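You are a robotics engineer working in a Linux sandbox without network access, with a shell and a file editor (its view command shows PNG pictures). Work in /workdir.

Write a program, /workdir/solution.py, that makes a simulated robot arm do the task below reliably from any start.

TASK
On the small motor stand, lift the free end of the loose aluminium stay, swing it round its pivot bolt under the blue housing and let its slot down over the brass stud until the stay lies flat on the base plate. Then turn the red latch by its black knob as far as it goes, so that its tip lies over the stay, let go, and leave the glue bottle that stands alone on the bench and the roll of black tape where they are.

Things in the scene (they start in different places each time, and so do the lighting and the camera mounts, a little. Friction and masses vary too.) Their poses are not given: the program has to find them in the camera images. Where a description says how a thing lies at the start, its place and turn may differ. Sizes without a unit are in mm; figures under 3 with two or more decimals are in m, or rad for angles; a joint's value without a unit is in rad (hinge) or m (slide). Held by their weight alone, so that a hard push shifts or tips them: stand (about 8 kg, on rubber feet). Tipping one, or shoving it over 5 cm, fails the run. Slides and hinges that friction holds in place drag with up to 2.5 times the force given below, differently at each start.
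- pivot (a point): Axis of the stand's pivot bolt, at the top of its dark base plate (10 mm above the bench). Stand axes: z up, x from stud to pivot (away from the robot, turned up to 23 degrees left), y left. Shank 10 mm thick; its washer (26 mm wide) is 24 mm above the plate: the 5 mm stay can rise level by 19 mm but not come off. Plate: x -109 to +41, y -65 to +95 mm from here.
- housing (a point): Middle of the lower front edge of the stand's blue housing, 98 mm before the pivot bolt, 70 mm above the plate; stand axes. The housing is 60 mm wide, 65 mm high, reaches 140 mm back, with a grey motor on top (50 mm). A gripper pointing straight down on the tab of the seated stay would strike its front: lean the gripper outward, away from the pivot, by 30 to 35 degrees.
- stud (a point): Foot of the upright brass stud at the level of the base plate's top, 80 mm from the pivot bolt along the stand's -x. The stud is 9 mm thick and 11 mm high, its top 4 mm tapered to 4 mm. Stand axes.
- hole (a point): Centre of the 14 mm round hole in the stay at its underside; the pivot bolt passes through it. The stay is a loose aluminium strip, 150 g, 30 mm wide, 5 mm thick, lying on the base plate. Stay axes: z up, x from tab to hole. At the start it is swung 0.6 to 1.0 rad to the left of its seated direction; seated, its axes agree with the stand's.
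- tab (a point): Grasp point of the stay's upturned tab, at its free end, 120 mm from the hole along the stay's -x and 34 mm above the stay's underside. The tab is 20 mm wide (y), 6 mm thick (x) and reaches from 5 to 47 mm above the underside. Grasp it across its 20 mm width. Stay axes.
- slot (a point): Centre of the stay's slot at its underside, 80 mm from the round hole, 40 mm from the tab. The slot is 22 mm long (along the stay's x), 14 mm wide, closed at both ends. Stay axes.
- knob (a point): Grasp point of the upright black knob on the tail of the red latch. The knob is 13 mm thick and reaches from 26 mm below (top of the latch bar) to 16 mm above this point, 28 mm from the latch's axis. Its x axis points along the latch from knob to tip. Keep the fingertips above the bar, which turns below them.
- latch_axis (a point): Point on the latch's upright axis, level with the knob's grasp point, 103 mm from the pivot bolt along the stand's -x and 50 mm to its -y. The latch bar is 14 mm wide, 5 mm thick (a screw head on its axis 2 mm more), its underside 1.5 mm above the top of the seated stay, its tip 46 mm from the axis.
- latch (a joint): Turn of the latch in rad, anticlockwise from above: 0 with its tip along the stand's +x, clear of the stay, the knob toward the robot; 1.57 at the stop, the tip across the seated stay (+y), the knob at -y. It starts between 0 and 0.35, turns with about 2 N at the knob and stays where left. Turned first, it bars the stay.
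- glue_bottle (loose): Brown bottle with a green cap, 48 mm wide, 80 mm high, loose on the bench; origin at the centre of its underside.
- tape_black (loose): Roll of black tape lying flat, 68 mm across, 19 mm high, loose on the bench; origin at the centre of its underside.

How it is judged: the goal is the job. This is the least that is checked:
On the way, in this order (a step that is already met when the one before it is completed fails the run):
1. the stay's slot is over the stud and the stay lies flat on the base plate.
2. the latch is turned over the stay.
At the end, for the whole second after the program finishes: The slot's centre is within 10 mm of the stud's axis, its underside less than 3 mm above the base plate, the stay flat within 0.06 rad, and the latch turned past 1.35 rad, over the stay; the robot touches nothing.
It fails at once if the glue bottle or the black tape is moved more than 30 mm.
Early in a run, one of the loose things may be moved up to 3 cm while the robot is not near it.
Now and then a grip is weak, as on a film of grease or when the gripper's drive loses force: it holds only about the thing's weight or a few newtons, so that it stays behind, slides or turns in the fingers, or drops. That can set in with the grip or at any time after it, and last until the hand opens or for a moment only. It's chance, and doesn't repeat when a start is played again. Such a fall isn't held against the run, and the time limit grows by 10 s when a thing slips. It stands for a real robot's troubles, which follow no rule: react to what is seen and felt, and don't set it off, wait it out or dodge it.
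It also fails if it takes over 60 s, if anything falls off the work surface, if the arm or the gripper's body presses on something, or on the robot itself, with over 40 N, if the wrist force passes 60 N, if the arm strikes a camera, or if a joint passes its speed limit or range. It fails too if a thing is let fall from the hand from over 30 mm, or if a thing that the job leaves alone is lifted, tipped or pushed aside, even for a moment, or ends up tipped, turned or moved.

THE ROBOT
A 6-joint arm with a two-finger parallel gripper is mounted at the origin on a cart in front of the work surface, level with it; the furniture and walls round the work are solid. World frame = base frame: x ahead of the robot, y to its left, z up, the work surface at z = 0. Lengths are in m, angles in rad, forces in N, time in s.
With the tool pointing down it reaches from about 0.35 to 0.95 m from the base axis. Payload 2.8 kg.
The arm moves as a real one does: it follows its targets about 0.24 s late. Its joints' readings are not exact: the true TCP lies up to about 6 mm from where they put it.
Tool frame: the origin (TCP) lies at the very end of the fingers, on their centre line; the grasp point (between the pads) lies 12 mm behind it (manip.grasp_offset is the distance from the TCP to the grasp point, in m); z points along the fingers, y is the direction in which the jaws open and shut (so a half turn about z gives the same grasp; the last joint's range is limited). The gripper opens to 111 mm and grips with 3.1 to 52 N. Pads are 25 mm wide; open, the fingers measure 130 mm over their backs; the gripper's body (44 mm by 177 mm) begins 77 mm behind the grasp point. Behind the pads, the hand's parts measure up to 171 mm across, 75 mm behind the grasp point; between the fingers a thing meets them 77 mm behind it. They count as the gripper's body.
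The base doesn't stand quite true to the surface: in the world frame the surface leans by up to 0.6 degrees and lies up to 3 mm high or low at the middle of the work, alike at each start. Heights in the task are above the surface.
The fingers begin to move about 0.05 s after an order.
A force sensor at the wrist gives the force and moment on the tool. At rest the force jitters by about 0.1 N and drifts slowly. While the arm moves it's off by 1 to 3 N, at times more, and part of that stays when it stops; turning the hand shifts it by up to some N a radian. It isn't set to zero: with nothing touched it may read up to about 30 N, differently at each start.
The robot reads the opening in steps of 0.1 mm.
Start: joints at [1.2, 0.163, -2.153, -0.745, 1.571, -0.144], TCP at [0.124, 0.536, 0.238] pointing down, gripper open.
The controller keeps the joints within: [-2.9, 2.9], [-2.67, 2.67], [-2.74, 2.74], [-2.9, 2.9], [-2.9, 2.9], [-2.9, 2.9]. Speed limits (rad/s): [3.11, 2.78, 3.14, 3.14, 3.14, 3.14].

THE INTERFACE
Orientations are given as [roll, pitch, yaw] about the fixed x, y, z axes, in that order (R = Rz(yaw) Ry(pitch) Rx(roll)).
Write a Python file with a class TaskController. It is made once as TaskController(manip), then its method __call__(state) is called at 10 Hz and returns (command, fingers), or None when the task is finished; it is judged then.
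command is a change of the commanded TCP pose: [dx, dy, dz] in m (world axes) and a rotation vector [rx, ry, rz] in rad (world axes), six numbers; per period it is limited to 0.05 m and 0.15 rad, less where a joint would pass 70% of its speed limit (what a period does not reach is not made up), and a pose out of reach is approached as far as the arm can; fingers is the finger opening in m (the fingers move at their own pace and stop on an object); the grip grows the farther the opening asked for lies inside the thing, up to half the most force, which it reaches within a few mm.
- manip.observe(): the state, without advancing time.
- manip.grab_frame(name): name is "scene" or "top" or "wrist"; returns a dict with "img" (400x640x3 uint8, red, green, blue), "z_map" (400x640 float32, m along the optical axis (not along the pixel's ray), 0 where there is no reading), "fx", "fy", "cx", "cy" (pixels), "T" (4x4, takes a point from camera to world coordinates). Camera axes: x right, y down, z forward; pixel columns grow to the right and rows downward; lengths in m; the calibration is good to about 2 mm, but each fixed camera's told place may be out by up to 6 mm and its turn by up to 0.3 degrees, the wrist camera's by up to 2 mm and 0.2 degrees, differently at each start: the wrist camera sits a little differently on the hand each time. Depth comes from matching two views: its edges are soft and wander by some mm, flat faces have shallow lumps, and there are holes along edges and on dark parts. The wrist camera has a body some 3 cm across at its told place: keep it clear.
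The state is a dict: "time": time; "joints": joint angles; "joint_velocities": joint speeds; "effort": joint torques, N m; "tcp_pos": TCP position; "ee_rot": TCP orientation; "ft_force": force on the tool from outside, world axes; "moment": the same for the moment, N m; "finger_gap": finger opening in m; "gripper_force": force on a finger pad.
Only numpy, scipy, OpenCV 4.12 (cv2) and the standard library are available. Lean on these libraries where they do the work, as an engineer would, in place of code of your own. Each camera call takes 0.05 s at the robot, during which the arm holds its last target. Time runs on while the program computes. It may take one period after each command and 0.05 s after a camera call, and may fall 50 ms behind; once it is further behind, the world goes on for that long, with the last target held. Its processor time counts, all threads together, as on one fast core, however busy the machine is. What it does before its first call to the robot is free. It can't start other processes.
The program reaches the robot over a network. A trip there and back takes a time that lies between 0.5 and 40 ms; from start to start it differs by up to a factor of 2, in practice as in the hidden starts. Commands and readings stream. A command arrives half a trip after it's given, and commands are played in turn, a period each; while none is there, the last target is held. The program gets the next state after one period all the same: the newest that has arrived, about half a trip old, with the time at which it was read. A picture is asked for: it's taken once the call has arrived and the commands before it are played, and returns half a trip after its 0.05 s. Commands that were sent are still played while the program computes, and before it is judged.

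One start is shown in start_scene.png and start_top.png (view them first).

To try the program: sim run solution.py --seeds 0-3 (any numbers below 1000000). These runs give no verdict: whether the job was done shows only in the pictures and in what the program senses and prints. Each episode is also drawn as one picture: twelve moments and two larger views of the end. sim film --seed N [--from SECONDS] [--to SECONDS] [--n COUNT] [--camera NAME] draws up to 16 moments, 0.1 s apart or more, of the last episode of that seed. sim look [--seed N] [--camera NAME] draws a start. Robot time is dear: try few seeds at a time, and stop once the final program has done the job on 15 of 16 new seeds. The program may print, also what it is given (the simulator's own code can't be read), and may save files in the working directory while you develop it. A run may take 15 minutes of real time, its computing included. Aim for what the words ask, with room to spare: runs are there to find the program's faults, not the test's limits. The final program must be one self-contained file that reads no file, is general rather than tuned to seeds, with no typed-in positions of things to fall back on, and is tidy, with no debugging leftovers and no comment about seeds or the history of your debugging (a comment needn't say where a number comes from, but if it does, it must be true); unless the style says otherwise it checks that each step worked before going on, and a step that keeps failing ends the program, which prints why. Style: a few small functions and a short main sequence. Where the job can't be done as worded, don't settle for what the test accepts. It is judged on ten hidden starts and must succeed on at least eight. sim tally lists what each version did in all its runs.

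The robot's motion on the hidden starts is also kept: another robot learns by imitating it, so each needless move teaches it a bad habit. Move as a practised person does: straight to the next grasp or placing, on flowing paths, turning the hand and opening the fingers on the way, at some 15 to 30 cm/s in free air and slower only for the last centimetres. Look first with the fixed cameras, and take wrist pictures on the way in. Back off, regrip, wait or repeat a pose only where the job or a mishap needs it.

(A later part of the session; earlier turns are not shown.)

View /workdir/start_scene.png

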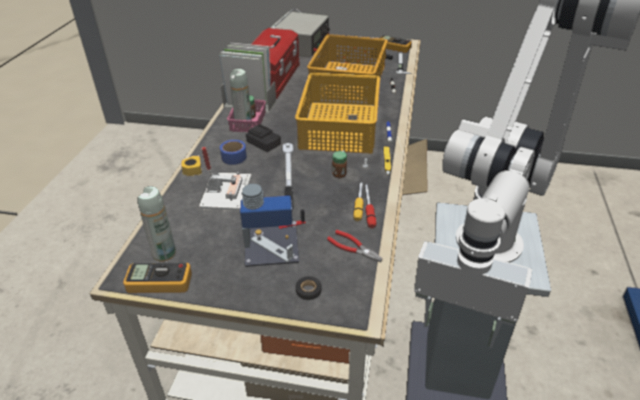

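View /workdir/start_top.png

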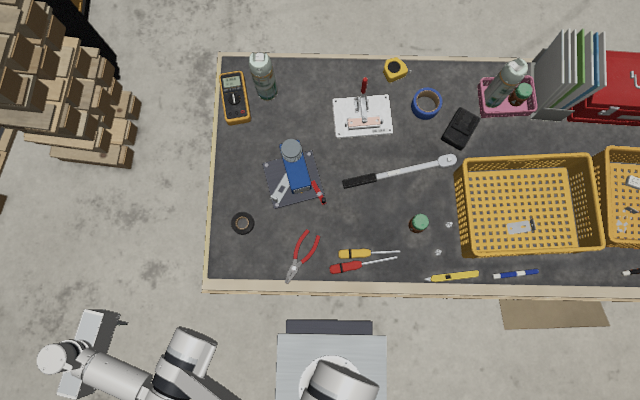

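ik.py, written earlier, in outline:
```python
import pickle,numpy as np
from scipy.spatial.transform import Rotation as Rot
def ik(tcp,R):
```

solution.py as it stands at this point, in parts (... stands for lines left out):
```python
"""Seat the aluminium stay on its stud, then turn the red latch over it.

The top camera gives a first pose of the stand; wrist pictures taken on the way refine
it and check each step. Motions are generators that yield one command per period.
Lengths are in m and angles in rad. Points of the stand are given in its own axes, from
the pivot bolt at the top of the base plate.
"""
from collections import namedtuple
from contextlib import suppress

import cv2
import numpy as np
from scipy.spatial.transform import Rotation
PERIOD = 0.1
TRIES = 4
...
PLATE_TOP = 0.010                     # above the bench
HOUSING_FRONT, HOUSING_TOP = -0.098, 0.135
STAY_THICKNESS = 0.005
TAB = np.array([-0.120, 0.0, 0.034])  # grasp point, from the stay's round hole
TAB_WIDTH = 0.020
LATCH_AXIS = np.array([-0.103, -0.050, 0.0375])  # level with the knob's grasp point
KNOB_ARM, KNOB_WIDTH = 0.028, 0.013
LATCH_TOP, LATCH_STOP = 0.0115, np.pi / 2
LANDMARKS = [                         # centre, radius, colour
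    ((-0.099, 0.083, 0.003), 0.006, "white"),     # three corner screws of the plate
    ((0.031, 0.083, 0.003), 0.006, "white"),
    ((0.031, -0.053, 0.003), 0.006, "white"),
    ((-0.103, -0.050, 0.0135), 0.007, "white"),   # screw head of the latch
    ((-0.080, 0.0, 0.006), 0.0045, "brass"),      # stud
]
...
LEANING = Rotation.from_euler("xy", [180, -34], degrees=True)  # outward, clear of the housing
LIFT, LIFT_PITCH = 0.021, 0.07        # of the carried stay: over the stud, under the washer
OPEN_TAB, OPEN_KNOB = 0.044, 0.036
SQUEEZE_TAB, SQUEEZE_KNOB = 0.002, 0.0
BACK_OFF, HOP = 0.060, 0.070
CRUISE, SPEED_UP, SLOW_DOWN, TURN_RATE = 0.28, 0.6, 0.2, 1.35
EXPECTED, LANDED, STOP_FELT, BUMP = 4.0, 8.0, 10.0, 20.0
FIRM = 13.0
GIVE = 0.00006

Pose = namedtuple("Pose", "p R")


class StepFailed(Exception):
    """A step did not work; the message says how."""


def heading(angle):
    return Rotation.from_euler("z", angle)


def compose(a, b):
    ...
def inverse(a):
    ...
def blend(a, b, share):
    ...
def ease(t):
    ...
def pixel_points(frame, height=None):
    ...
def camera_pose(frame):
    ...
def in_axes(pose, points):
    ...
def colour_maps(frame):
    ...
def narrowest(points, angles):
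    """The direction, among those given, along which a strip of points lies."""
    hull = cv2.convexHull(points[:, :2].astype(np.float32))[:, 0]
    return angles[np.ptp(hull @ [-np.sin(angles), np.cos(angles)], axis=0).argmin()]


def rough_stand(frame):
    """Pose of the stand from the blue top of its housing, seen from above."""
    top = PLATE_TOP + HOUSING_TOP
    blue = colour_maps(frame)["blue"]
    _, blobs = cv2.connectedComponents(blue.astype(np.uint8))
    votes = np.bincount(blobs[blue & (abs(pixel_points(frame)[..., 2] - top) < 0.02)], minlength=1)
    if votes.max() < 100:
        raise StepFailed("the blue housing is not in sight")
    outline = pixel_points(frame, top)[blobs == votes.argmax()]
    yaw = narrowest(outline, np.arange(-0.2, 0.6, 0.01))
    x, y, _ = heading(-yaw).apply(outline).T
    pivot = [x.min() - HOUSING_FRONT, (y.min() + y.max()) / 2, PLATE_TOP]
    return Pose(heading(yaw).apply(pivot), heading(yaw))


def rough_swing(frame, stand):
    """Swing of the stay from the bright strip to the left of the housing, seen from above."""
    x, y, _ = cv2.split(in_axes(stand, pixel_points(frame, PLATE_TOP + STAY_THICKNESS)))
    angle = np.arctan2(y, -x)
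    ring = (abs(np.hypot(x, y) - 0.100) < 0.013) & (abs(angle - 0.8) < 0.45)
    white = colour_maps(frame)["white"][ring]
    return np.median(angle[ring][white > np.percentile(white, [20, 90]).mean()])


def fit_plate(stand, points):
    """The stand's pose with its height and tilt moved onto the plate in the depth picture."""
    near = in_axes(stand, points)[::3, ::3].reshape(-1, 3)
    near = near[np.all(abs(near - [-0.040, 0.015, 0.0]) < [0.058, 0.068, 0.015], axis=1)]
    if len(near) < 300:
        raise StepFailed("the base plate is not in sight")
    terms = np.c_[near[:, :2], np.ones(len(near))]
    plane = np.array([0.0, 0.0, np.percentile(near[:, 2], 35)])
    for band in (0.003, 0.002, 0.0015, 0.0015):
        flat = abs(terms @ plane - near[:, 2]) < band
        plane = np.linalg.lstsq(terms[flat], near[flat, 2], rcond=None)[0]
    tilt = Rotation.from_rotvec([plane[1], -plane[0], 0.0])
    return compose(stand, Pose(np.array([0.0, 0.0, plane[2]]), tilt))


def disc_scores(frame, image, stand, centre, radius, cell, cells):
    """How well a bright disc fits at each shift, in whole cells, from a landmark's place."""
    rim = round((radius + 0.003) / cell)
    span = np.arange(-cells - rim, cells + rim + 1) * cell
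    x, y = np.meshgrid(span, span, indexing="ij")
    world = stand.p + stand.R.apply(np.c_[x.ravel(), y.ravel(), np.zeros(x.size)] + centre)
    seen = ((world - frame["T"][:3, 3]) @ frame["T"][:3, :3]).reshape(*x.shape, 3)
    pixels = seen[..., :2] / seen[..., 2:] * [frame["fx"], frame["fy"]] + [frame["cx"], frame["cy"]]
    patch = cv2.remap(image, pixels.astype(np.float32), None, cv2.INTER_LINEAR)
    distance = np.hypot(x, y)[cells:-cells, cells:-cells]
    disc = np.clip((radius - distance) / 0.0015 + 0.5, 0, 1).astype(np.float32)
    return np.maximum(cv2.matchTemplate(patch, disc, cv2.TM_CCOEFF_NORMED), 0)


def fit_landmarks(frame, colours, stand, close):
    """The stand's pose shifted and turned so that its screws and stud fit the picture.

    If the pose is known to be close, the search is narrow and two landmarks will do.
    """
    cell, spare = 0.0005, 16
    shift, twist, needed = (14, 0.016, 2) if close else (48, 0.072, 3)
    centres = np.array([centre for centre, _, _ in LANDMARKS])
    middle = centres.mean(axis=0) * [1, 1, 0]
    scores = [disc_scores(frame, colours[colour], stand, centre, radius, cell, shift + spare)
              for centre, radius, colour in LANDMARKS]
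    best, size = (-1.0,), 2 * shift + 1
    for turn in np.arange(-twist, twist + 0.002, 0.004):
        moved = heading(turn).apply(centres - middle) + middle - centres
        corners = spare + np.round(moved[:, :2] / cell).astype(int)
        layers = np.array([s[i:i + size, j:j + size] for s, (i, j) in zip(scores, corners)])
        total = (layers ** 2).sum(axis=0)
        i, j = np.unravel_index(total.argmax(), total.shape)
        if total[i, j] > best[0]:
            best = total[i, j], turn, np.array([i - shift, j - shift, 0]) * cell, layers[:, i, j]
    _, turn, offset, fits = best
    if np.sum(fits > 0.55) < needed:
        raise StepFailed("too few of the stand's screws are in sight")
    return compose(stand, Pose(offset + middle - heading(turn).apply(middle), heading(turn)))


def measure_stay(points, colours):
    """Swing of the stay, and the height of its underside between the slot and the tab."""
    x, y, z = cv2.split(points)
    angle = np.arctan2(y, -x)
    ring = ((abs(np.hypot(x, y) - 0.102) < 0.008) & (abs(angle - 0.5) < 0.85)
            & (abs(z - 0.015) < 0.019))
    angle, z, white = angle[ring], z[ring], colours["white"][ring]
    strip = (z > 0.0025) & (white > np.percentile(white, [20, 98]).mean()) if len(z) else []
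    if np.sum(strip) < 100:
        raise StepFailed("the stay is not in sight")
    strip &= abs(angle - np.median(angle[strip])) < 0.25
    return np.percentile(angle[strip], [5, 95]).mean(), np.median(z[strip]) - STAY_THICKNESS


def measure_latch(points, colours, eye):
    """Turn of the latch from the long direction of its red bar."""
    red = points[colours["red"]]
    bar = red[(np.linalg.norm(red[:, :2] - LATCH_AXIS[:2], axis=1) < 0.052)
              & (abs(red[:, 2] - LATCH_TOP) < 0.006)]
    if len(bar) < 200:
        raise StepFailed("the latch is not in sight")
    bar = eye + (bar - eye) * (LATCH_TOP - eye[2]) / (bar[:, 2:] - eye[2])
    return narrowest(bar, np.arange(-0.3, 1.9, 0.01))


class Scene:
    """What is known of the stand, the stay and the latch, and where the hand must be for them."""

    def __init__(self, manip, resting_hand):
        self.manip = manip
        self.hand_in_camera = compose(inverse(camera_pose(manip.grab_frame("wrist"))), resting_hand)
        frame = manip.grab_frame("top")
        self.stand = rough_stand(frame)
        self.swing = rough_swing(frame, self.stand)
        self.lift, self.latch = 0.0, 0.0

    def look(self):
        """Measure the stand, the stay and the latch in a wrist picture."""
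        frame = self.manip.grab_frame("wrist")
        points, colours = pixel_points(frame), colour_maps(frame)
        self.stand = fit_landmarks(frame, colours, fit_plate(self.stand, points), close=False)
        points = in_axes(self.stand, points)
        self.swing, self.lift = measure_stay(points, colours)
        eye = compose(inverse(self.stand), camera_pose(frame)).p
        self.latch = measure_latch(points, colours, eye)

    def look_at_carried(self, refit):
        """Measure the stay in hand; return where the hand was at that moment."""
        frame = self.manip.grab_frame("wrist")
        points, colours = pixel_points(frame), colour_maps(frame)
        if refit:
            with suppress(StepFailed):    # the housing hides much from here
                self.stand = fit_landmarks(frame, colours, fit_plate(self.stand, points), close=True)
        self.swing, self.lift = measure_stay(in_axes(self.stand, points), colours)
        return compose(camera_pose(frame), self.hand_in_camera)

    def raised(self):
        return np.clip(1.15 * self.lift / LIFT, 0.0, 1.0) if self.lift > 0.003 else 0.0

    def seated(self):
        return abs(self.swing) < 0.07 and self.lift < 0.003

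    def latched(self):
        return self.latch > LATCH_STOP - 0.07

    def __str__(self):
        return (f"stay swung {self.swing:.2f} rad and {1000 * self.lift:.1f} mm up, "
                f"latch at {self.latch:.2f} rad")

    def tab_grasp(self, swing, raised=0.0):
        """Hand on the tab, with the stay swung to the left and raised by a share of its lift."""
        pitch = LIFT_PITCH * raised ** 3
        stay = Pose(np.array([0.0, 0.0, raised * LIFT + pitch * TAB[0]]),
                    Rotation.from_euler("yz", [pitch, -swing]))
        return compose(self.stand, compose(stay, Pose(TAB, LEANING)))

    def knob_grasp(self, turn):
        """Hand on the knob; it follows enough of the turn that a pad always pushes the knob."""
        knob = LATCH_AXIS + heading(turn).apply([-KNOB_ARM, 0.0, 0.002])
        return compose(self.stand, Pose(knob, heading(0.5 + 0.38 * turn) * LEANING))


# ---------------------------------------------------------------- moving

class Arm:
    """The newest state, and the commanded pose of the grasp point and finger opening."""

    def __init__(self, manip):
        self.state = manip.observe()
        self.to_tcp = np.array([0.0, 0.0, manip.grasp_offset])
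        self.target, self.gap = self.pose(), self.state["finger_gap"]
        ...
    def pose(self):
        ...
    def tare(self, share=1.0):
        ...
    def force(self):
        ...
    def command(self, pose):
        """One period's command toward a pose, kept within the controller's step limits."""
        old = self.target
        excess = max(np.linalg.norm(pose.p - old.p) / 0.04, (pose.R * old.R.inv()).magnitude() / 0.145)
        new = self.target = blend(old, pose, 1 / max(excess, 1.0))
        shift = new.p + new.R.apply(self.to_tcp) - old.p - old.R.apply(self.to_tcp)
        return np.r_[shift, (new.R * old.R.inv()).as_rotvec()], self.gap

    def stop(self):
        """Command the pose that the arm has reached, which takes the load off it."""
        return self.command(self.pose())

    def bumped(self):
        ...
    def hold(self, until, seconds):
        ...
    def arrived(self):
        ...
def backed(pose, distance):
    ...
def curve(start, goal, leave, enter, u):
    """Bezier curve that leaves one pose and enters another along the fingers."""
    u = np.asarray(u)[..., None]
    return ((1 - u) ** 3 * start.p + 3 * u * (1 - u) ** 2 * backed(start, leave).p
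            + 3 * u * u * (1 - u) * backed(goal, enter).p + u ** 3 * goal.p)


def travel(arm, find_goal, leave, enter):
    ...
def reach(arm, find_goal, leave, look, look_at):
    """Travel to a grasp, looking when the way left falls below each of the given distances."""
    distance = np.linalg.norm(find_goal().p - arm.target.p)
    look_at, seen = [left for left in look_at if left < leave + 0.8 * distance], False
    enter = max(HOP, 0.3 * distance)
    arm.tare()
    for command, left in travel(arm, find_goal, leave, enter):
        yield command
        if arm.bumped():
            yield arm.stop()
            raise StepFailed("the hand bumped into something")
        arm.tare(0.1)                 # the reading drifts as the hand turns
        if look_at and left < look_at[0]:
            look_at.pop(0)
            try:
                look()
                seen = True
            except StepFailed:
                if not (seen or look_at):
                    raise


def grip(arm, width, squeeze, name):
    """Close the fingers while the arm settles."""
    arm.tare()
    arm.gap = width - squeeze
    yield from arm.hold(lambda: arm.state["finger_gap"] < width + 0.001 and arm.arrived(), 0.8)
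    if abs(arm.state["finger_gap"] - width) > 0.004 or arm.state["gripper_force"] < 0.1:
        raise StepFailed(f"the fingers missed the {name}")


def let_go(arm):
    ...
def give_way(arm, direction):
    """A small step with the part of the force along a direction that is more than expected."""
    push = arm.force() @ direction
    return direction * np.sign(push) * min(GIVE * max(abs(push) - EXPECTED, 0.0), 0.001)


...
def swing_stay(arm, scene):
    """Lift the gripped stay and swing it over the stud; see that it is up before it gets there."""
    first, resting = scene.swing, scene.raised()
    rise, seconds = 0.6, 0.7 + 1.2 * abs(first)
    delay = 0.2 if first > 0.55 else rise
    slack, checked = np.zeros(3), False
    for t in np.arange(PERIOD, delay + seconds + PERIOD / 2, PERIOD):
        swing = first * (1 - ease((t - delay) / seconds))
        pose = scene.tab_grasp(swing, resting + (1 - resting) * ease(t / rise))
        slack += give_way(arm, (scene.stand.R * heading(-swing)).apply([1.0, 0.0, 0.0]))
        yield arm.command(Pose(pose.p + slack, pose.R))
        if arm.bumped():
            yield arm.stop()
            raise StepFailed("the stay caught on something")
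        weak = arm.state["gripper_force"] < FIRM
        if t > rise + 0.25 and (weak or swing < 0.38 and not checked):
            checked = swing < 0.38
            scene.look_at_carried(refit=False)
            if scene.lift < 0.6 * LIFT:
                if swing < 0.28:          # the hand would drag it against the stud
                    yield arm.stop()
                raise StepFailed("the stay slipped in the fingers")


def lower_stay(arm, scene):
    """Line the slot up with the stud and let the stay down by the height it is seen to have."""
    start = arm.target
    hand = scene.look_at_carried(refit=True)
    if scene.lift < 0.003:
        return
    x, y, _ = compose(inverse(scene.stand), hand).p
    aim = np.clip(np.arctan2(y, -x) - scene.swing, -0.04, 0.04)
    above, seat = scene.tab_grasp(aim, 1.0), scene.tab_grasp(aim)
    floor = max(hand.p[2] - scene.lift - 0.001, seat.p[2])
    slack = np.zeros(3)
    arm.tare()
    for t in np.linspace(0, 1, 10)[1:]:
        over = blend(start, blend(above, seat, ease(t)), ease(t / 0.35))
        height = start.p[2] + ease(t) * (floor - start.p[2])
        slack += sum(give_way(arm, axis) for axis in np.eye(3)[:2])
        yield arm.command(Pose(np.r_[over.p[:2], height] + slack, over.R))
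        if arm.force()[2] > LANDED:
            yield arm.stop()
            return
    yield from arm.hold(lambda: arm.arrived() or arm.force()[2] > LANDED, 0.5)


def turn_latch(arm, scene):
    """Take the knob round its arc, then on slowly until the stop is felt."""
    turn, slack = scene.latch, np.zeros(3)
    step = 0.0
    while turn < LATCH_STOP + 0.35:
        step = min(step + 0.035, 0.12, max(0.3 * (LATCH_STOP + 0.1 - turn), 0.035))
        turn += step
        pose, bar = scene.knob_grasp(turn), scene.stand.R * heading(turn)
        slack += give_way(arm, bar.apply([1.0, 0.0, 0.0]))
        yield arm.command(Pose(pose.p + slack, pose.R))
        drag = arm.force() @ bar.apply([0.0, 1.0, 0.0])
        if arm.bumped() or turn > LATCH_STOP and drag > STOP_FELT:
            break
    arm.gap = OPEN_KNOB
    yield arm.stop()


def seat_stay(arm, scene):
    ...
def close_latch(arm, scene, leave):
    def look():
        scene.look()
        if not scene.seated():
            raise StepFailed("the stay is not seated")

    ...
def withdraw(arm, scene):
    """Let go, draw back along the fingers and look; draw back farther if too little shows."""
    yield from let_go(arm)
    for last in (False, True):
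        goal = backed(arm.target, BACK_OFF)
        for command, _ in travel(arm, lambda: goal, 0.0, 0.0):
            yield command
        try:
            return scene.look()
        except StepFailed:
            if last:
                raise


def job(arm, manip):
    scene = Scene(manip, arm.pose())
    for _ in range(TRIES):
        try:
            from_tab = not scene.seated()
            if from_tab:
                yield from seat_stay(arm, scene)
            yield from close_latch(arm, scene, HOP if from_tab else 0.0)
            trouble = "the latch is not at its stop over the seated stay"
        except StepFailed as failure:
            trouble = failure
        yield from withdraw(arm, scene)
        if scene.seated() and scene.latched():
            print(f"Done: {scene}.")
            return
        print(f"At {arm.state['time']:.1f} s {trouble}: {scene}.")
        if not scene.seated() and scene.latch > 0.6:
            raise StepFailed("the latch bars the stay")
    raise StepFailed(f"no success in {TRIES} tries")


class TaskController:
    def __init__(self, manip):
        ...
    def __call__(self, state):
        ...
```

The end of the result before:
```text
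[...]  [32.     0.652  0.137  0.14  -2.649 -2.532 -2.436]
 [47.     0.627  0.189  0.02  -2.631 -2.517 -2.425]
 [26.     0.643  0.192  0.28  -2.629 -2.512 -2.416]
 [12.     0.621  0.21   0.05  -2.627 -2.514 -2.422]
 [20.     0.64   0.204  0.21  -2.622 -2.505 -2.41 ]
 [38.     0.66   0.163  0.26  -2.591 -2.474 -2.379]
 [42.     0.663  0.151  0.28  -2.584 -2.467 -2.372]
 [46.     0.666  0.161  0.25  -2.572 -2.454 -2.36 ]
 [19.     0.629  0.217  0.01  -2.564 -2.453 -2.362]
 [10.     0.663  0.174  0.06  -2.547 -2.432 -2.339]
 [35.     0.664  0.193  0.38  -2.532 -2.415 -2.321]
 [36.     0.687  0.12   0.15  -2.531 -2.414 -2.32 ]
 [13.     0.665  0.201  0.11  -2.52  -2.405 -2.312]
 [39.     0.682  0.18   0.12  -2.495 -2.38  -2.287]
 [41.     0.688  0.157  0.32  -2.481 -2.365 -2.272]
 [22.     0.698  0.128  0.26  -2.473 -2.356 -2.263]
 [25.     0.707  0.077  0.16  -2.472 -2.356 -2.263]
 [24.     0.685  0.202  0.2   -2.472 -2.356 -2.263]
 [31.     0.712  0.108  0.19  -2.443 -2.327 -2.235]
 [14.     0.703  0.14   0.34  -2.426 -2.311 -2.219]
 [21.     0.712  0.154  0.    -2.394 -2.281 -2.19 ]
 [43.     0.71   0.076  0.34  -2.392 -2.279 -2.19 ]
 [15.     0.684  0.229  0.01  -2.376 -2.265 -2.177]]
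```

```bash
cd /workdir; cat > hop.py <<'E'
from ik import *
import solution as S
D=np.r_[np.load('d/dist.npy')[:8,1:4],[[.568,.21,.23],[.60,.08,.2],[.60,.08,0],[.58,.16,0]]]
def G(st,loc,h,lean): return S.compose(st,S.Pose(np.array(loc),Rot.from_euler('xyz',[np.pi,-np.radians(lean),h])))
def m(p): return ik(p.p+p.R.apply([0,0,.0115]),p.R)[0][2:4]
for l1,l2,hop,h0 in [(30,30,.065,.1),(30,25,.06,.1),(30,22,.06,.1),(30,18,.06,.1)]:
    print(l1,l2,hop)
    for x,y,yaw in D:
        st=S.Pose(np.array([x,y,.014]),Rot.from_euler('y',-.015)*S.heading(yaw))
        a=G(st,[-.12,0,.035],0,l1);b=G(st,[-.131,-.052,.0395],h0,l2)
        path=np.array([m(S.Pose(S.curve(a,b,hop,hop,u),S.blend(a,b,S.ease(u/.9)).R)) for u in np.linspace(0,1,30)])
        print('  ',x.round(3),y.round(3),'seat',m(a),'hop',path.min(0),'knob',m(b),'back',m(S.backed(b,.055)),m(S.backed(a,.055)))
E
python3 hop.py
```

```text
30 30 0.065
   0.663 0.174 seat [-2.31  -2.461] hop [-2.476 -2.56 ] knob [-2.377 -2.548] back [-2.52  -2.578] [-2.448 -2.478]
   0.622 0.182 seat [-2.391 -2.572] hop [-2.563 -2.73 ] knob [-2.465 -2.711] back [-2.611 -2.766] [-2.529 -2.595]
   0.621 0.21 seat [-2.374 -2.542] hop [-2.545 -2.695] knob [-2.448 -2.678] back [-2.594 -2.727] [-2.511 -2.562]
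   0.665 0.201 seat [-2.29  -2.433] hop [-2.454 -2.523] knob [-2.356 -2.512] back [-2.498 -2.538] [-2.428 -2.449]
   0.703 0.14 seat [-2.255 -2.339] hop [-2.385 -2.342] knob [-2.27  -2.261] back [-2.4   -2.243] [-2.393 -2.345]
   0.684 0.229 seat [-2.204 -2.292] hop [-2.377 -2.423] knob [-2.289 -2.419] back [-2.426 -2.432] [-2.334 -2.29 ]
   0.603 0.153 seat [-2.467 -2.737] hop [-2.634 -2.851] knob [-2.524 -2.801] back [-2.676 -2.88 ] [-2.615 -2.8  ]
   0.65 0.077 seat [-2.406 -2.599] hop [-2.557 -2.628] knob [-2.443 -2.569] back [-2.587 -2.591] [-2.552 -2.638]
   0.568 0.21 seat [-2.502 -2.812] hop [-2.671 -2.95 ] knob [-2.559 -2.885] back [-2.715 -2.989] [-2.652 -2.891]
   0.6 0.08 seat [-2.521 -2.809] hop [-2.679 -2.865] knob [-2.558 -2.755] back [-2.71 -2.81] [-2.674 -2.892]
   0.6 0.08 seat [-2.502 -2.813] hop [-2.671 -2.955] knob [-2.559 -2.891] back [-2.715 -2.997] [-2.652 -2.892]
   0.58 0.16 seat [-2.495 -2.774] hop [-2.669 -2.983] knob [-2.563 -2.936] back [-2.717 -3.05 ] [-2.64  -2.832]
30 25 0.06
   0.663 0.174 seat [-2.31  -2.461] hop [-2.475 -2.466] knob [-2.398 -2.387] back [-2.523 -2.367] [-2.448 -2.478]
   0.622 0.182 seat [-2.391 -2.572] hop [-2.568 -2.584] knob [-2.492 -2.548] back [-2.623 -2.545] [-2.529 -2.595]
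   0.621 0.21 seat [-2.374 -2.542] hop [-2.55  -2.552] knob [-2.474 -2.516] back [-2.604 -2.509] [-2.511 -2.562]
   0.665 0.201 seat [-2.29  -2.433] hop [-2.453 -2.438] knob [-2.375 -2.352] back [-2.5  -2.33] [-2.428 -2.449]
   0.703 0.14 seat [-2.255 -2.339] hop [-2.375 -2.34 ] knob [-2.276 -2.116] back [-2.388 -2.065] [-2.393 -2.345]
   0.684 0.229 seat [-2.204 -2.292] hop [-2.374 -2.293] knob [-2.307 -2.262] back [-2.427 -2.234] [-2.334 -2.29 ]
   0.603 0.153 seat [-2.467 -2.737] hop [-2.64  -2.759] knob [-2.551 -2.637] back [-2.689 -2.65 ] [-2.615 -2.8  ]
   0.65 0.077 seat [-2.406 -2.599] hop [-2.554 -2.606] knob [-2.46 -2.41] back [-2.586 -2.38 ] [-2.552 -2.638]
   0.568 0.21 seat [-2.502 -2.812] hop [-2.68  -2.844] knob [-2.59  -2.722] back [-2.732 -2.755] [-2.652 -2.891]
   0.6 0.08 seat [-2.521 -2.809] hop [-2.679 -2.829] knob [-2.579 -2.596] back [-2.713 -2.584] [-2.674 -2.892]
   0.6 0.08 seat [-2.502 -2.813] hop [-2.68  -2.846] knob [-2.591 -2.728] back [-2.733 -2.763] [-2.652 -2.892]
   0.58 0.16 seat [-2.495 -2.774] hop [-2.681 -2.82 ] knob [-2.599 -2.776] back [-2.741 -2.822] [-2.64  -2.832]
30 22 0.06
   0.663 0.174 seat [-2.31  -2.461] hop [-2.475 -2.463] knob [-2.403 -2.282] back [-2.517 -2.233] [-2.448 -2.478]
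   0.622 0.182 seat [-2.391 -2.572] hop [-2.572 -2.577] knob [-2.501 -2.441] back [-2.621 -2.401] [-2.529 -2.595]
   0.621 0.21 seat [-2.374 -2.542] hop [-2.552 -2.546] knob [-2.483 -2.409] back [-2.601 -2.367] [-2.511 -2.562]
   0.665 0.201 seat [-2.29  -2.433] hop [-2.452 -2.435] knob [-2.38  -2.248] back [-2.492 -2.198] [-2.428 -2.449]
   0.703 0.14 seat [-2.255 -2.339] hop [-2.372 -2.34 ] knob [-2.274 -2.024] back [-2.374 -1.955] [-2.393 -2.345]
   0.684 0.229 seat [-2.204 -2.292] hop [-2.373 -2.293] knob [-2.311 -2.162] back [-2.419 -2.11 ] [-2.334 -2.29 ]
   0.603 0.153 seat [-2.467 -2.737] hop [-2.644 -2.75 ] knob [-2.561 -2.528] back [-2.686 -2.497] [-2.615 -2.8  ]
   0.65 0.077 seat [-2.406 -2.599] hop [-2.554 -2.604] knob [-2.464 -2.308] back [-2.576 -2.247] [-2.552 -2.638]
   0.568 0.21 seat [-2.502 -2.812] hop [-2.686 -2.831] knob [-2.602 -2.612] back [-2.732 -2.596] [-2.652 -2.891]
   0.6 0.08 seat [-2.521 -2.809] hop [-2.682 -2.823] knob [-2.585 -2.49 ] back [-2.706 -2.437] [-2.674 -2.892]
   0.6 0.08 seat [-2.502 -2.813] hop [-2.687 -2.832] knob [-2.603 -2.618] back [-2.733 -2.604] [-2.652 -2.892]
   0.58 0.16 seat [-2.495 -2.774] hop [-2.69  -2.792] knob [-2.613 -2.667] back [-2.745 -2.662] [-2.64  -2.832]
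30 18 0.06
   0.663 0.174 seat [-2.31  -2.461] hop [-2.471 -2.462] knob [-2.403 -2.136] back [-2.497 -2.051] [-2.448 -2.478]
   0.622 0.182 seat [-2.391 -2.572] hop [-2.57  -2.574] knob [-2.506 -2.288] back [-2.606 -2.201] [-2.529 -2.595]
   0.621 0.21 seat [-2.374 -2.542] hop [-2.55  -2.545] knob [-2.487 -2.258] back [-2.585 -2.17 ] [-2.511 -2.562]
   0.665 0.201 seat [-2.29  -2.433] hop [-2.447 -2.435] knob [-2.378 -2.103] back [-2.472 -2.019] [-2.428 -2.449]
   0.703 0.14 seat [-2.255 -2.339] hop [-2.367 -2.339] knob [-2.265 -1.899] back [-2.347 -1.808] [-2.393 -2.345]
   0.684 0.229 seat [-2.204 -2.292] hop [-2.366 -2.292] knob [-2.309 -2.022] back [-2.399 -1.941] [-2.334 -2.29 ]
   0.603 0.153 seat [-2.467 -2.737] hop [-2.644 -2.746] knob [-2.566 -2.371] back [-2.671 -2.284] [-2.615 -2.8  ]
   0.65 0.077 seat [-2.406 -2.599] hop [-2.55  -2.602] knob [-2.461 -2.165] back [-2.554 -2.066] [-2.552 -2.638]
   0.568 0.21 seat [-2.502 -2.812] hop [-2.687 -2.824] knob [-2.609 -2.452] back [-2.718 -2.37 ] [-2.652 -2.891]
   0.6 0.08 seat [-2.521 -2.809] hop [-2.68  -2.819] knob [-2.586 -2.34 ] back [-2.686 -2.235] [-2.674 -2.892]
   0.6 0.08 seat [-2.502 -2.813] hop [-2.688 -2.825] knob [-2.61  -2.458] back [-2.72  -2.377] [-2.652 -2.892]
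   0.58 0.16 seat [-2.495 -2.774] hop [-2.693 -2.784] knob [-2.624 -2.505] back [-2.736 -2.432] [-2.64  -2.832]
```

```bash
cd /workdir; cat > solution.py <<'E'
"""Seat the aluminium stay on its stud, then turn the red latch over it.

The top camera gives a first pose of the stand; wrist pictures taken on the way refine
it and check each step. Motions are generators that yield one command per period.
Units are m, rad, N and s. Points of the stand are given in its own axes, from the pivot
bolt at the top of the base plate. The stay's swing counts to the left of its seat.
"""
from collections import namedtuple
from contextlib import suppress

import cv2
import numpy as np
from scipy.spatial.transform import Rotation

PERIOD = 0.1
TRIES = 6

# The stand.
PLATE_TOP = 0.010                                # above the bench
HOUSING_FRONT, HOUSING_TOP = -0.098, 0.135
STAY_THICKNESS = 0.005
TAB = np.array([-0.120, 0.0, 0.034])             # grasp point, from the stay's round hole
TAB_WIDTH = 0.020
LATCH_AXIS = np.array([-0.103, -0.050, 0.0])
LATCH_TOP, LATCH_STOP = 0.0115, np.pi / 2
KNOB = np.array([-0.028, 0.0, 0.040])            # grasp point, from the latch's axis
KNOB_WIDTH = 0.013
LANDMARKS = [                                    # centre, radius, colour
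    ((-0.099, 0.083, 0.003), 0.006, "white"),    # three corner screws of the plate
    ((0.031, 0.083, 0.003), 0.006, "white"),
    ((0.031, -0.053, 0.003), 0.006, "white"),
    ((-0.103, -0.050, 0.0135), 0.007, "white"),  # screw head of the latch
    ((-0.080, 0.0, 0.006), 0.0045, "brass"),     # stud
]

# The hand leans outward enough to clear the housing; more would fold the arm to its limits.
AT_TAB = Rotation.from_euler("xy", [180, -30], degrees=True)
AT_KNOB = Rotation.from_euler("xy", [180, -22], degrees=True)
LIFT, LIFT_PITCH = 0.0195, 0.04                  # carried stay: over the stud, under the washer
OPEN_TAB, OPEN_KNOB = 0.044, 0.036
SQUEEZE_TAB, SQUEEZE_KNOB = 0.002, 0.00015       # the knob has to turn between the pads
BACK_OFF, HOP = 0.050, 0.060
CRUISE, SPEED_UP, SLOW_DOWN, TURN_RATE = 0.28, 0.6, 0.2, 1.35

# Forces.
FIRM_GRIP = 13.0                                 # on a pad
EXPECTED, GIVE = 4.0, 0.00006                    # beyond this, give way by so many m per N and period
LANDED, STOP_FELT, BUMP = 8.0, 5.0, 20.0

Pose = namedtuple("Pose", "p R")


class StepFailed(Exception):
    """A step did not work; the message says how."""


def heading(angle):
    return Rotation.from_euler("z", angle)


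def compose(a, b):
    return Pose(a.p + a.R.apply(b.p), a.R * b.R)


def inverse(a):
    return Pose(-a.R.inv().apply(a.p), a.R.inv())


def blend(a, b, share):
    turn = (b.R * a.R.inv()).as_rotvec()
    return Pose(a.p + share * (b.p - a.p), Rotation.from_rotvec(share * turn) * a.R)


def ease(t):
    t = np.clip(t, 0.0, 1.0)
    return t * t * (3 - 2 * t)


# ---------------------------------------------------------------- seeing

class Picture:
    """A camera frame with its colour maps and the world point of every pixel."""

    def __init__(self, frame):
        self.camera = Pose(frame["T"][:3, 3], Rotation.from_matrix(frame["T"][:3, :3]))
        self.focal = np.array([frame["fx"], frame["fy"]])
        self.centre = np.array([frame["cx"], frame["cy"]])
        rows, cols = frame["z_map"].shape
        rays = np.ones((rows, cols, 3), np.float32)
        rays[..., 0] = (np.arange(cols) - frame["cx"]) / frame["fx"]
        rays[..., 1] = (np.arange(rows)[:, None] - frame["cy"]) / frame["fy"]
        self.rays = cv2.transform(rays, frame["T"][:3, :3])
        self.points = self.camera.p.astype(np.float32) + self.rays * frame["z_map"][..., None]
        red, green, blue = cv2.split(frame["img"].astype(np.float32))
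        self.colour = {"white": np.minimum(np.minimum(red, green), blue),
                       "brass": np.minimum(red, green) - blue,
                       "red": red > 1.8 * np.maximum(green, blue) + 10,
                       "blue": (blue > 1.6 * red + 10) & (blue > 1.2 * green)}

    def points_in(self, axes):
        back = inverse(axes)
        return cv2.transform(self.points, np.c_[back.R.as_matrix(), back.p])

    def on_plane(self, axes, height, mask):
        """Where the masked pixels' rays meet a level plane; sharper at edges than depth is."""
        eye = compose(inverse(axes), self.camera).p
        rays = self.rays[mask] @ axes.R.as_matrix()
        return eye + rays * (height - eye[2]) / rays[:, 2:]

    def pixels(self, points):
        seen = self.camera.R.inv().apply(points - self.camera.p)
        return (seen[:, :2] / seen[:, 2:] * self.focal + self.centre).astype(np.float32)


def polar(points):
    """Distance from the pivot and swing angle of points in stand axes."""
    x, y = points[..., 0], points[..., 1]
    return np.hypot(x, y), np.arctan2(y, -x)


def narrowest(points, angles):
    """The direction, among those given, along which a strip of points lies."""
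    hull = cv2.convexHull(points[:, :2].astype(np.float32))[:, 0]
    return angles[np.ptp(hull @ [-np.sin(angles), np.cos(angles)], axis=0).argmin()]


def rough_stand(picture):
    """Pose of the stand from the blue top of its housing, seen from above."""
    top, blue = PLATE_TOP + HOUSING_TOP, picture.colour["blue"]
    _, blobs = cv2.connectedComponents(blue.astype(np.uint8))
    votes = np.bincount(blobs[blue & (abs(picture.points[..., 2] - top) < 0.02)], minlength=1)
    if votes.max() < 100:
        raise StepFailed("the blue housing is not in sight")
    outline = picture.on_plane(Pose(np.zeros(3), heading(0.0)), top, blobs == votes.argmax())
    yaw = narrowest(outline, np.arange(-0.2, 0.6, 0.01))
    x, y, _ = heading(-yaw).apply(outline).T
    pivot = [x.min() - HOUSING_FRONT, (y.min() + y.max()) / 2, PLATE_TOP]
    return Pose(heading(yaw).apply(pivot), heading(yaw))


def rough_swing(picture, stand):
    """Swing of the stay from the bright strip to the left of the housing, seen from above."""
    near = polar(picture.points_in(stand))[0] < 0.2
    radius, angle = polar(picture.on_plane(stand, STAY_THICKNESS, near))
    ring = (abs(radius - 0.100) < 0.013) & (abs(angle - 0.8) < 0.45)
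    white = picture.colour["white"][near][ring]
    return np.median(angle[ring][white >= np.percentile(white, [20, 90]).mean()])


def fit_plate(picture, stand):
    """The stand's pose with its height and tilt moved onto the plate as seen in depth."""
    near = picture.points_in(stand)[::3, ::3].reshape(-1, 3)
    near = near[np.all(abs(near - [-0.040, 0.015, 0.0]) < [0.058, 0.068, 0.015], axis=1)]
    if len(near) < 300:
        raise StepFailed("the base plate is not in sight")
    terms = np.c_[near[:, :2], np.ones(len(near))]
    plane = np.array([0.0, 0.0, np.percentile(near[:, 2], 35)])
    for band in (0.003, 0.002, 0.0015, 0.0015):
        flat = abs(terms @ plane - near[:, 2]) < band
        plane = np.linalg.lstsq(terms[flat], near[flat, 2], rcond=None)[0]
    tilt = Rotation.from_rotvec([plane[1], -plane[0], 0.0])
    return compose(stand, Pose(np.array([0.0, 0.0, plane[2]]), tilt))


def disc_scores(picture, stand, landmark, cell, cells):
    """How well a bright disc fits at each shift, in whole cells, from a landmark's place."""
    centre, radius, colour = landmark
    size = cells + round((radius + 0.003) / cell)
    x, y = np.mgrid[-size:size + 1, -size:size + 1] * cell
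    world = stand.p + stand.R.apply(np.c_[x.ravel(), y.ravel(), np.zeros(x.size)] + centre)
    pixels = picture.pixels(world).reshape(*x.shape, 2)
    patch = cv2.remap(picture.colour[colour], pixels, None, cv2.INTER_LINEAR)
    distance = np.hypot(x, y)[cells:-cells, cells:-cells]
    disc = np.clip((radius - distance) / 0.0015 + 0.5, 0, 1).astype(np.float32)
    return np.maximum(cv2.matchTemplate(patch, disc, cv2.TM_CCOEFF_NORMED), 0)


def fit_landmarks(picture, stand, close):
    """The stand's pose shifted and turned so that its screws and stud fit the picture.

    If the pose is known to be close, the search is narrow and two landmarks will do.
    """
    cell, spare = 0.0005, 16
    shift, twist, needed = (16, 0.024, 2) if close else (48, 0.072, 3)
    centres = np.array([centre for centre, _, _ in LANDMARKS])
    middle = centres.mean(axis=0) * [1, 1, 0]
    scores = [disc_scores(picture, stand, landmark, cell, shift + spare) for landmark in LANDMARKS]
    best, size = (-1.0,), 2 * shift + 1
    for turn in np.arange(-twist, twist + 0.002, 0.004):
        moved = heading(turn).apply(centres - middle) + middle - centres
        corners = spare + np.round(moved[:, :2] / cell).astype(int)
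        layers = np.array([s[i:i + size, j:j + size] for s, (i, j) in zip(scores, corners)])
        total = (layers ** 3).sum(axis=0)
        i, j = np.unravel_index(total.argmax(), total.shape)
        if total[i, j] > best[0]:
            best = total[i, j], turn, np.array([i - shift, j - shift, 0]) * cell, layers[:, i, j]
    _, turn, offset, fits = best
    if np.sum(fits > 0.6) < needed:
        raise StepFailed("too few of the stand's screws are in sight")
    return compose(stand, Pose(offset + middle - heading(turn).apply(middle), heading(turn)))


def measure_stay(picture, stand):
    """Swing of the stay, and the height of its underside between the slot and the tab."""
    points, white = picture.points_in(stand), picture.colour["white"]
    (radius, angle), z = polar(points), points[..., 2]
    strip = (abs(radius - 0.098) < 0.012) & (abs(angle - 0.5) < 0.8) & (abs(z - 0.015) < 0.019)
    if strip.any():
        strip &= (z > 0.0025) & (white > np.percentile(white[strip], [20, 98]).mean())
    if strip.sum() < 100:
        raise StepFailed("the stay is not in sight")
    strip &= abs(angle - np.percentile(angle[strip], 50, method="nearest")) < 0.28
    top = np.median(z[strip])
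    angles = polar(picture.on_plane(stand, top, strip))[1]
    return np.percentile(angles, [1, 99]).mean(), top - STAY_THICKNESS


def measure_latch(picture, stand):
    """Turn of the latch from the long direction of its red bar; None if too little of it shows."""
    bar = picture.colour["red"].copy()
    x, y, z = (picture.points_in(stand)[bar] - LATCH_AXIS).T
    bar[picture.colour["red"]] = (np.hypot(x, y) < 0.052) & (abs(z - LATCH_TOP) < 0.006)
    if bar.sum() < 200:
        return None
    outline = picture.on_plane(stand, LATCH_TOP, bar)
    turn = narrowest(outline, np.arange(-0.3, 1.9, 0.01))
    return turn if np.ptp(heading(-turn).apply(outline)[:, 0]) > 0.050 else None


class Scene:
    """What is known of the stand, the stay and the latch, and where the hand must be for them."""

    def __init__(self, manip, resting_hand):
        self.manip = manip
        self.hand_in_camera = compose(inverse(self.picture("wrist").camera), resting_hand)
        picture = self.picture("top")
        self.stand = rough_stand(picture)
        self.swing = rough_swing(picture, self.stand)
        self.lift, self.latch, self.located = 0.0, 0.0, False

    def picture(self, camera):
        return Picture(self.manip.grab_frame(camera))

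    def look(self):
        """Measure the stand, the stay and the latch in a wrist picture."""
        picture = self.picture("wrist")
        stand = fit_plate(picture, self.stand)
        try:
            self.stand = fit_landmarks(picture, stand, close=False)
        except StepFailed:
            if not self.located:
                raise
            self.stand = fit_landmarks(picture, stand, close=True)
        self.located = True
        self.swing, self.lift = measure_stay(picture, self.stand)
        latch = measure_latch(picture, self.stand)
        self.latch = self.latch if latch is None else latch

    def look_at_carried(self, refit):
        """Measure the stay in hand; return where the hand was at that moment."""
        picture = self.picture("wrist")
        if refit:
            with suppress(StepFailed):           # the housing hides much from here
                self.stand = fit_landmarks(picture, fit_plate(picture, self.stand), close=True)
        self.swing, self.lift = measure_stay(picture, self.stand)
        return compose(picture.camera, self.hand_in_camera)

    def raised(self):
        """The share of its lift by which a stay that rests on the stud holds up its tab."""
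        return min(1.2 * self.lift / LIFT, 1.0) if self.lift > 0.003 else 0.0

    def seated(self):
        """A stay that lies flat this near its seat can only have the stud in its slot."""
        return abs(self.swing) < 0.13 and self.lift < 0.003

    def latched(self):
        return self.latch > LATCH_STOP - 0.06

    def __str__(self):
        return (f"stay swung {self.swing:.2f} rad and {1000 * self.lift:.1f} mm up, "
                f"latch at {self.latch:.2f} rad")

    def tab_grasp(self, swing, raised=0.0):
        """Hand on the tab, with the stay swung and raised by a share of its lift."""
        pitch = LIFT_PITCH * raised ** 3
        stay = Pose(np.array([0.0, 0.0, raised * LIFT + pitch * TAB[0]]),
                    Rotation.from_euler("yz", [pitch, -swing]))
        return compose(self.stand, compose(stay, Pose(TAB, AT_TAB)))

    def knob_grasp(self, turn):
        """Hand on the knob. It trails the latch's turn, so that a pad pushes without wedging."""
        knob = LATCH_AXIS + heading(turn).apply(KNOB)
        return compose(self.stand, Pose(knob, heading(0.65 * turn) * AT_KNOB))


# ---------------------------------------------------------------- moving

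class Arm:
    """The newest state, and the commanded pose of the grasp point and finger opening."""

    def __init__(self, manip):
        self.state = manip.observe()
        self.to_tcp = np.array([0.0, 0.0, manip.grasp_offset])
        self.target, self.gap = self.pose(), self.state["finger_gap"]
        self.bias = np.array(self.state["ft_force"])

    def pose(self):
        R = Rotation.from_euler("xyz", self.state["ee_rot"])
        return Pose(self.state["tcp_pos"] - R.apply(self.to_tcp), R)

    def arrived(self, within=0.003):
        return np.linalg.norm(self.pose().p - self.target.p) < within

    def force(self):
        return self.state["ft_force"] - self.bias

    def tare(self, share=1.0):
        self.bias = self.bias + share * self.force()

    def bumped(self):
        return np.linalg.norm(self.force()) > BUMP

    def give_way(self, direction):
        """A small step with the part of the force along a direction that is more than expected."""
        push = self.force() @ direction
        return direction * np.sign(push) * np.clip(GIVE * (abs(push) - EXPECTED), 0.0, 0.001)

    def command(self, pose):
        """One period's command toward a pose, kept within the controller's step limits."""
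        old = self.target
        excess = max(np.linalg.norm(pose.p - old.p) / 0.04, (pose.R * old.R.inv()).magnitude() / 0.145)
        new = self.target = blend(old, pose, 1 / max(excess, 1.0))
        shift = new.p + new.R.apply(self.to_tcp) - old.p - old.R.apply(self.to_tcp)
        return np.r_[shift, (new.R * old.R.inv()).as_rotvec()], self.gap

    def stop(self):
        """Command the pose that the arm has reached, which takes the load off it."""
        return self.command(self.pose())

    def hold(self, until, seconds):
        for _ in range(round(seconds / PERIOD)):
            if until():
                return
            yield self.command(self.target)


def backed(pose, distance):
    return Pose(pose.p - pose.R.apply([0.0, 0.0, distance]), pose.R)


def curve(start, goal, leave, enter, u):
    """Bezier curve that leaves one pose and enters another along the fingers."""
    u = np.asarray(u)[..., None]
    return ((1 - u) ** 3 * start.p + 3 * u * (1 - u) ** 2 * backed(start, leave).p
            + 3 * u * u * (1 - u) * backed(goal, enter).p + u ** 3 * goal.p)


def travel(arm, find_goal, leave=0.0, enter=0.0):
    """Commands along a curve to a goal that may be refined on the way, each with the way left."""
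    start, goal = arm.target, find_goal()
    u = np.linspace(0, 1, 200)
    steps = np.linalg.norm(np.diff(curve(start, goal, leave, enter, u), axis=0), axis=1)
    done = np.cumsum(steps) - steps / 2
    left = steps.sum() - done
    speed = np.sqrt(np.minimum(2 * SPEED_UP * done, 2 * SLOW_DOWN * left)).clip(1e-3, CRUISE)
    clock = np.r_[0, np.cumsum(steps / speed)]
    turning = 0.8                                # share of the time in which the hand turns
    seconds = max(clock[-1], 1.5 * (goal.R * start.R.inv()).magnitude() / TURN_RATE / turning)
    for t in np.linspace(0, 1, int(seconds / PERIOD) + 2)[1:]:
        goal = blend(goal, find_goal(), 0.45 if t < 1 else 1.0)
        now = np.interp(t * clock[-1], clock, u)
        pose = Pose(curve(start, goal, leave, enter, now), blend(start, goal, ease(t / turning)).R)
        yield arm.command(pose), np.interp(now, u[1:], left)


def reach(arm, find_goal, leave, look, look_at):
    """Travel to a grasp, looking when the way left falls below each of the given distances."""
    distance = np.linalg.norm(find_goal().p - arm.target.p)
    look_at, seen = [left for left in look_at if left < leave + 0.8 * distance], False
    arm.tare()
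    for command, left in travel(arm, find_goal, leave, max(HOP, 0.3 * distance)):
        yield command
        if arm.bumped():
            yield arm.stop()
            raise StepFailed("the hand bumped into something")
        arm.tare(0.1)                            # the reading drifts as the hand turns
        if look_at and left < look_at[0]:
            look_at.pop(0)
            try:
                look()
                seen = True
            except StepFailed:
                if not (seen or look_at):
                    raise


def grip(arm, width, squeeze, name):
    """Close the fingers while the arm settles."""
    arm.tare()
    arm.gap = width - squeeze

    def holding():
        return arm.state["gripper_force"] > 0.5 and abs(arm.state["finger_gap"] - width) < 0.002

    yield from arm.hold(lambda: arm.bumped() or holding() and arm.arrived(), 0.8)
    if arm.bumped() or not (holding() and arm.arrived(0.006)):
        raise StepFailed(f"the fingers did not close well on the {name}")


def let_go(arm):
    arm.gap = max(arm.gap, OPEN_KNOB)
    yield from arm.hold(lambda: arm.state["finger_gap"] > TAB_WIDTH + 0.003, 0.8)


# ---------------------------------------------------------------- the job

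def swing_stay(arm, scene):
    """Lift the gripped stay and swing it over the stud; see that it is up before it gets there."""
    first, resting = scene.swing, scene.raised()
    rise, seconds = 0.6, 0.7 + 1.2 * abs(first)
    delay = 0.2 if first > 0.55 else rise
    slack, checked = np.zeros(3), False
    for t in np.arange(PERIOD, delay + seconds + PERIOD / 2, PERIOD):
        swing = first * (1 - ease((t - delay) / seconds))
        pose = scene.tab_grasp(swing, resting + (1 - resting) * ease(t / rise))
        slack += arm.give_way((scene.stand.R * heading(-swing)).apply([1.0, 0.0, 0.0]))
        yield arm.command(Pose(pose.p + slack, pose.R))
        if arm.bumped():
            yield arm.stop()
            raise StepFailed("the stay caught on something")
        nearing, weak = swing < 0.38, arm.state["gripper_force"] < FIRM_GRIP
        if t > rise + 0.25 and (weak or nearing and not checked):
            checked = nearing
            scene.look_at_carried(refit=False)
            if scene.lift < 0.6 * LIFT:
                if swing < 0.28:                 # the hand would drag it against the stud
                    yield arm.stop()
                raise StepFailed("the stay slipped in the fingers")


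def lower_stay(arm, scene):
    """Line the slot up with the stud and let the stay down by the height it is seen to have."""
    start = arm.target
    hand = scene.look_at_carried(refit=True)
    if scene.lift < 0.003:
        return
    aim = np.clip(polar(compose(inverse(scene.stand), hand).p)[1] - scene.swing, -0.04, 0.04)
    above, seat = scene.tab_grasp(aim, 1.0), scene.tab_grasp(aim)
    floor = max(hand.p[2] - scene.lift - 0.001, seat.p[2])
    slack = np.zeros(3)
    arm.tare()
    for t in np.linspace(0, 1, 10)[1:]:
        over = blend(start, blend(above, seat, ease(t)), ease(t / 0.35))
        height = start.p[2] + ease(t) * (floor - start.p[2])
        slack += sum(arm.give_way(axis) for axis in np.eye(3)[:2])
        yield arm.command(Pose(np.r_[over.p[:2], height] + slack, over.R))
        if arm.force()[2] > LANDED or arm.bumped():
            yield arm.stop()
            return
    yield from arm.hold(lambda: arm.arrived() or arm.force()[2] > LANDED or arm.bumped(), 0.5)


def turn_latch(arm, scene):
    """Take the knob round its arc, then on slowly until the stop is felt."""
    turn, step, sliding, slack = scene.latch, 0.0, EXPECTED, np.zeros(3)
    while turn < LATCH_STOP + 0.5:
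        step = min(step + 0.035, 0.12, max(0.3 * (LATCH_STOP + 0.1 - turn), 0.035))
        turn += step
        pose, bar = scene.knob_grasp(turn), scene.stand.R * heading(turn)
        slack += arm.give_way(bar.apply([1.0, 0.0, 0.0]))
        yield arm.command(Pose(pose.p + slack, pose.R))
        drag = arm.force() @ bar.apply([0.0, 1.0, 0.0])
        if arm.bumped() or turn > LATCH_STOP and drag > sliding + STOP_FELT:
            break
        if turn <= LATCH_STOP:
            sliding += 0.4 * (max(drag, EXPECTED) - sliding)
    arm.gap = OPEN_KNOB
    yield arm.stop()


def seat_stay(arm, scene):
    arm.gap = OPEN_TAB
    yield from reach(arm, lambda: scene.tab_grasp(scene.swing, scene.raised()),
                     0.0, scene.look, (0.085, 0.030))
    yield from grip(arm, TAB_WIDTH, SQUEEZE_TAB, "tab")
    yield from swing_stay(arm, scene)
    yield from lower_stay(arm, scene)
    yield from let_go(arm)


def close_latch(arm, scene, leave):
    def look():
        scene.look()
        if not scene.seated():
            raise StepFailed("the stay is not seated")

    arm.gap = OPEN_KNOB
    yield from reach(arm, lambda: scene.knob_grasp(scene.latch), leave, look, (0.045,))
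    yield from grip(arm, KNOB_WIDTH, SQUEEZE_KNOB, "knob")
    yield from turn_latch(arm, scene)


def withdraw(arm, scene):
    """Let go, draw back along the fingers and look; draw back farther if too little shows."""
    yield from let_go(arm)
    for last in (False, True):
        goal = backed(arm.target, BACK_OFF)
        for command, _ in travel(arm, lambda: goal):
            yield command
        try:
            return scene.look()
        except StepFailed:
            if last:
                raise


def job(arm, manip):
    scene = Scene(manip, arm.pose())
    for _ in range(TRIES):
        try:
            from_tab = not scene.seated()
            if from_tab:
                yield from seat_stay(arm, scene)
            yield from close_latch(arm, scene, HOP if from_tab else 0.0)
            trouble = "the latch was not at its stop over the seated stay"
        except StepFailed as failure:
            trouble = failure
        yield from withdraw(arm, scene)
        if scene.seated() and scene.latched():
            print(f"Done: {scene}.")
            return
        print(f"At {arm.state['time']:.1f} s {trouble}: {scene}.")
        if not scene.seated() and scene.latch > 0.6:
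            raise StepFailed("the latch bars the stay")
        yield from arm.hold(arm.arrived, 0.8)
        if not arm.arrived():                    # a joint limit has cut commands short
            arm.target = arm.pose()
    raise StepFailed(f"no success in {TRIES} tries")


class TaskController:
    def __init__(self, manip):
        self.arm = Arm(manip)
        self.steps = job(self.arm, manip)

    def __call__(self, state):
        self.arm.state = state
        try:
            return next(self.steps, None)
        except StepFailed as failure:
            print(f"Giving up: {failure}.")
            return None
E
cat > t2.py <<'E'
import pickle,glob,time,numpy as np,solution as S
class M:
    def grab_frame(s,n): return s.f.pop(0)
for fn in sorted(glob.glob('d/fr_*')):
    m=M();m.f=pickle.load(open(fn,'rb'));print(fn)
    h=S.Pose(np.array([.1235,.5355,.2378+.0115]),S.Rotation.from_euler('xyz',[-3.14136,.0016,1.344]))
    sc=S.Scene(m,h);print(sc.swing)
    for i in range(min(7,len(m.f))):
        t=time.process_time()
        if i in(2,3): q=sc.look_at_carried(i==3);print('  off %.3f'%(S.polar(S.compose(S.inverse(sc.stand),q).p)[1]-sc.swing),end='')
        else: sc.look()
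        print('  ',sc,'%.3f %.0f ms'%(sc.swing,1e3*(time.process_time()-t)))
E
OMP_NUM_THREADS=1 python3 t2.py
```

```text
d/fr_568_210.pkl
0.9786203099108293
   stay swung 0.95 rad and -0.1 mm up, latch at 0.68 rad 0.946 75 ms
   stay swung 0.95 rad and -0.2 mm up, latch at 0.65 rad 0.945 67 ms
  off -0.005   stay swung 0.53 rad and 20.0 mm up, latch at 0.65 rad 0.531 23 ms
  off -0.003   stay swung 0.08 rad and 19.0 mm up, latch at 0.65 rad 0.079 33 ms
   stay swung -0.03 rad and -0.1 mm up, latch at 0.26 rad -0.028 66 ms
   stay swung -0.04 rad and -0.5 mm up, latch at 1.57 rad -0.038 64 ms
d/fr_645_117.pkl
1.0107583552627337
   stay swung 0.95 rad and 0.0 mm up, latch at 0.30 rad 0.948 92 ms
   stay swung 0.94 rad and -0.1 mm up, latch at 0.30 rad 0.940 72 ms
  off -0.010   stay swung 0.53 rad and 20.7 mm up, latch at 0.30 rad 0.534 24 ms
  off -0.006   stay swung 0.06 rad and 20.3 mm up, latch at 0.30 rad 0.059 36 ms
   stay swung -0.02 rad and -0.2 mm up, latch at 0.30 rad -0.019 82 ms
   stay swung -0.02 rad and -0.3 mm up, latch at 0.36 rad -0.024 87 ms
   stay swung -0.02 rad and -0.3 mm up, latch at 0.35 rad -0.023 69 ms
d/fr_661_102.pkl
1.060034546566821
   stay swung 0.99 rad and -0.1 mm up, latch at 0.09 rad 0.986 74 ms
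   stay swung 0.98 rad and -0.1 mm up, latch at 0.09 rad 0.983 74 ms
  off -0.004   stay swung 0.57 rad and 20.7 mm up, latch at 0.09 rad 0.570 24 ms
  off -0.000   stay swung 0.06 rad and 19.8 mm up, latch at 0.09 rad 0.064 32 ms
   stay swung -0.01 rad and 0.0 mm up, latch at 0.10 rad -0.011 79 ms
   stay swung -0.02 rad and -0.3 mm up, latch at 0.11 rad -0.016 67 ms
   stay swung -0.02 rad and -0.3 mm up, latch at 0.11 rad -0.016 92 ms
```

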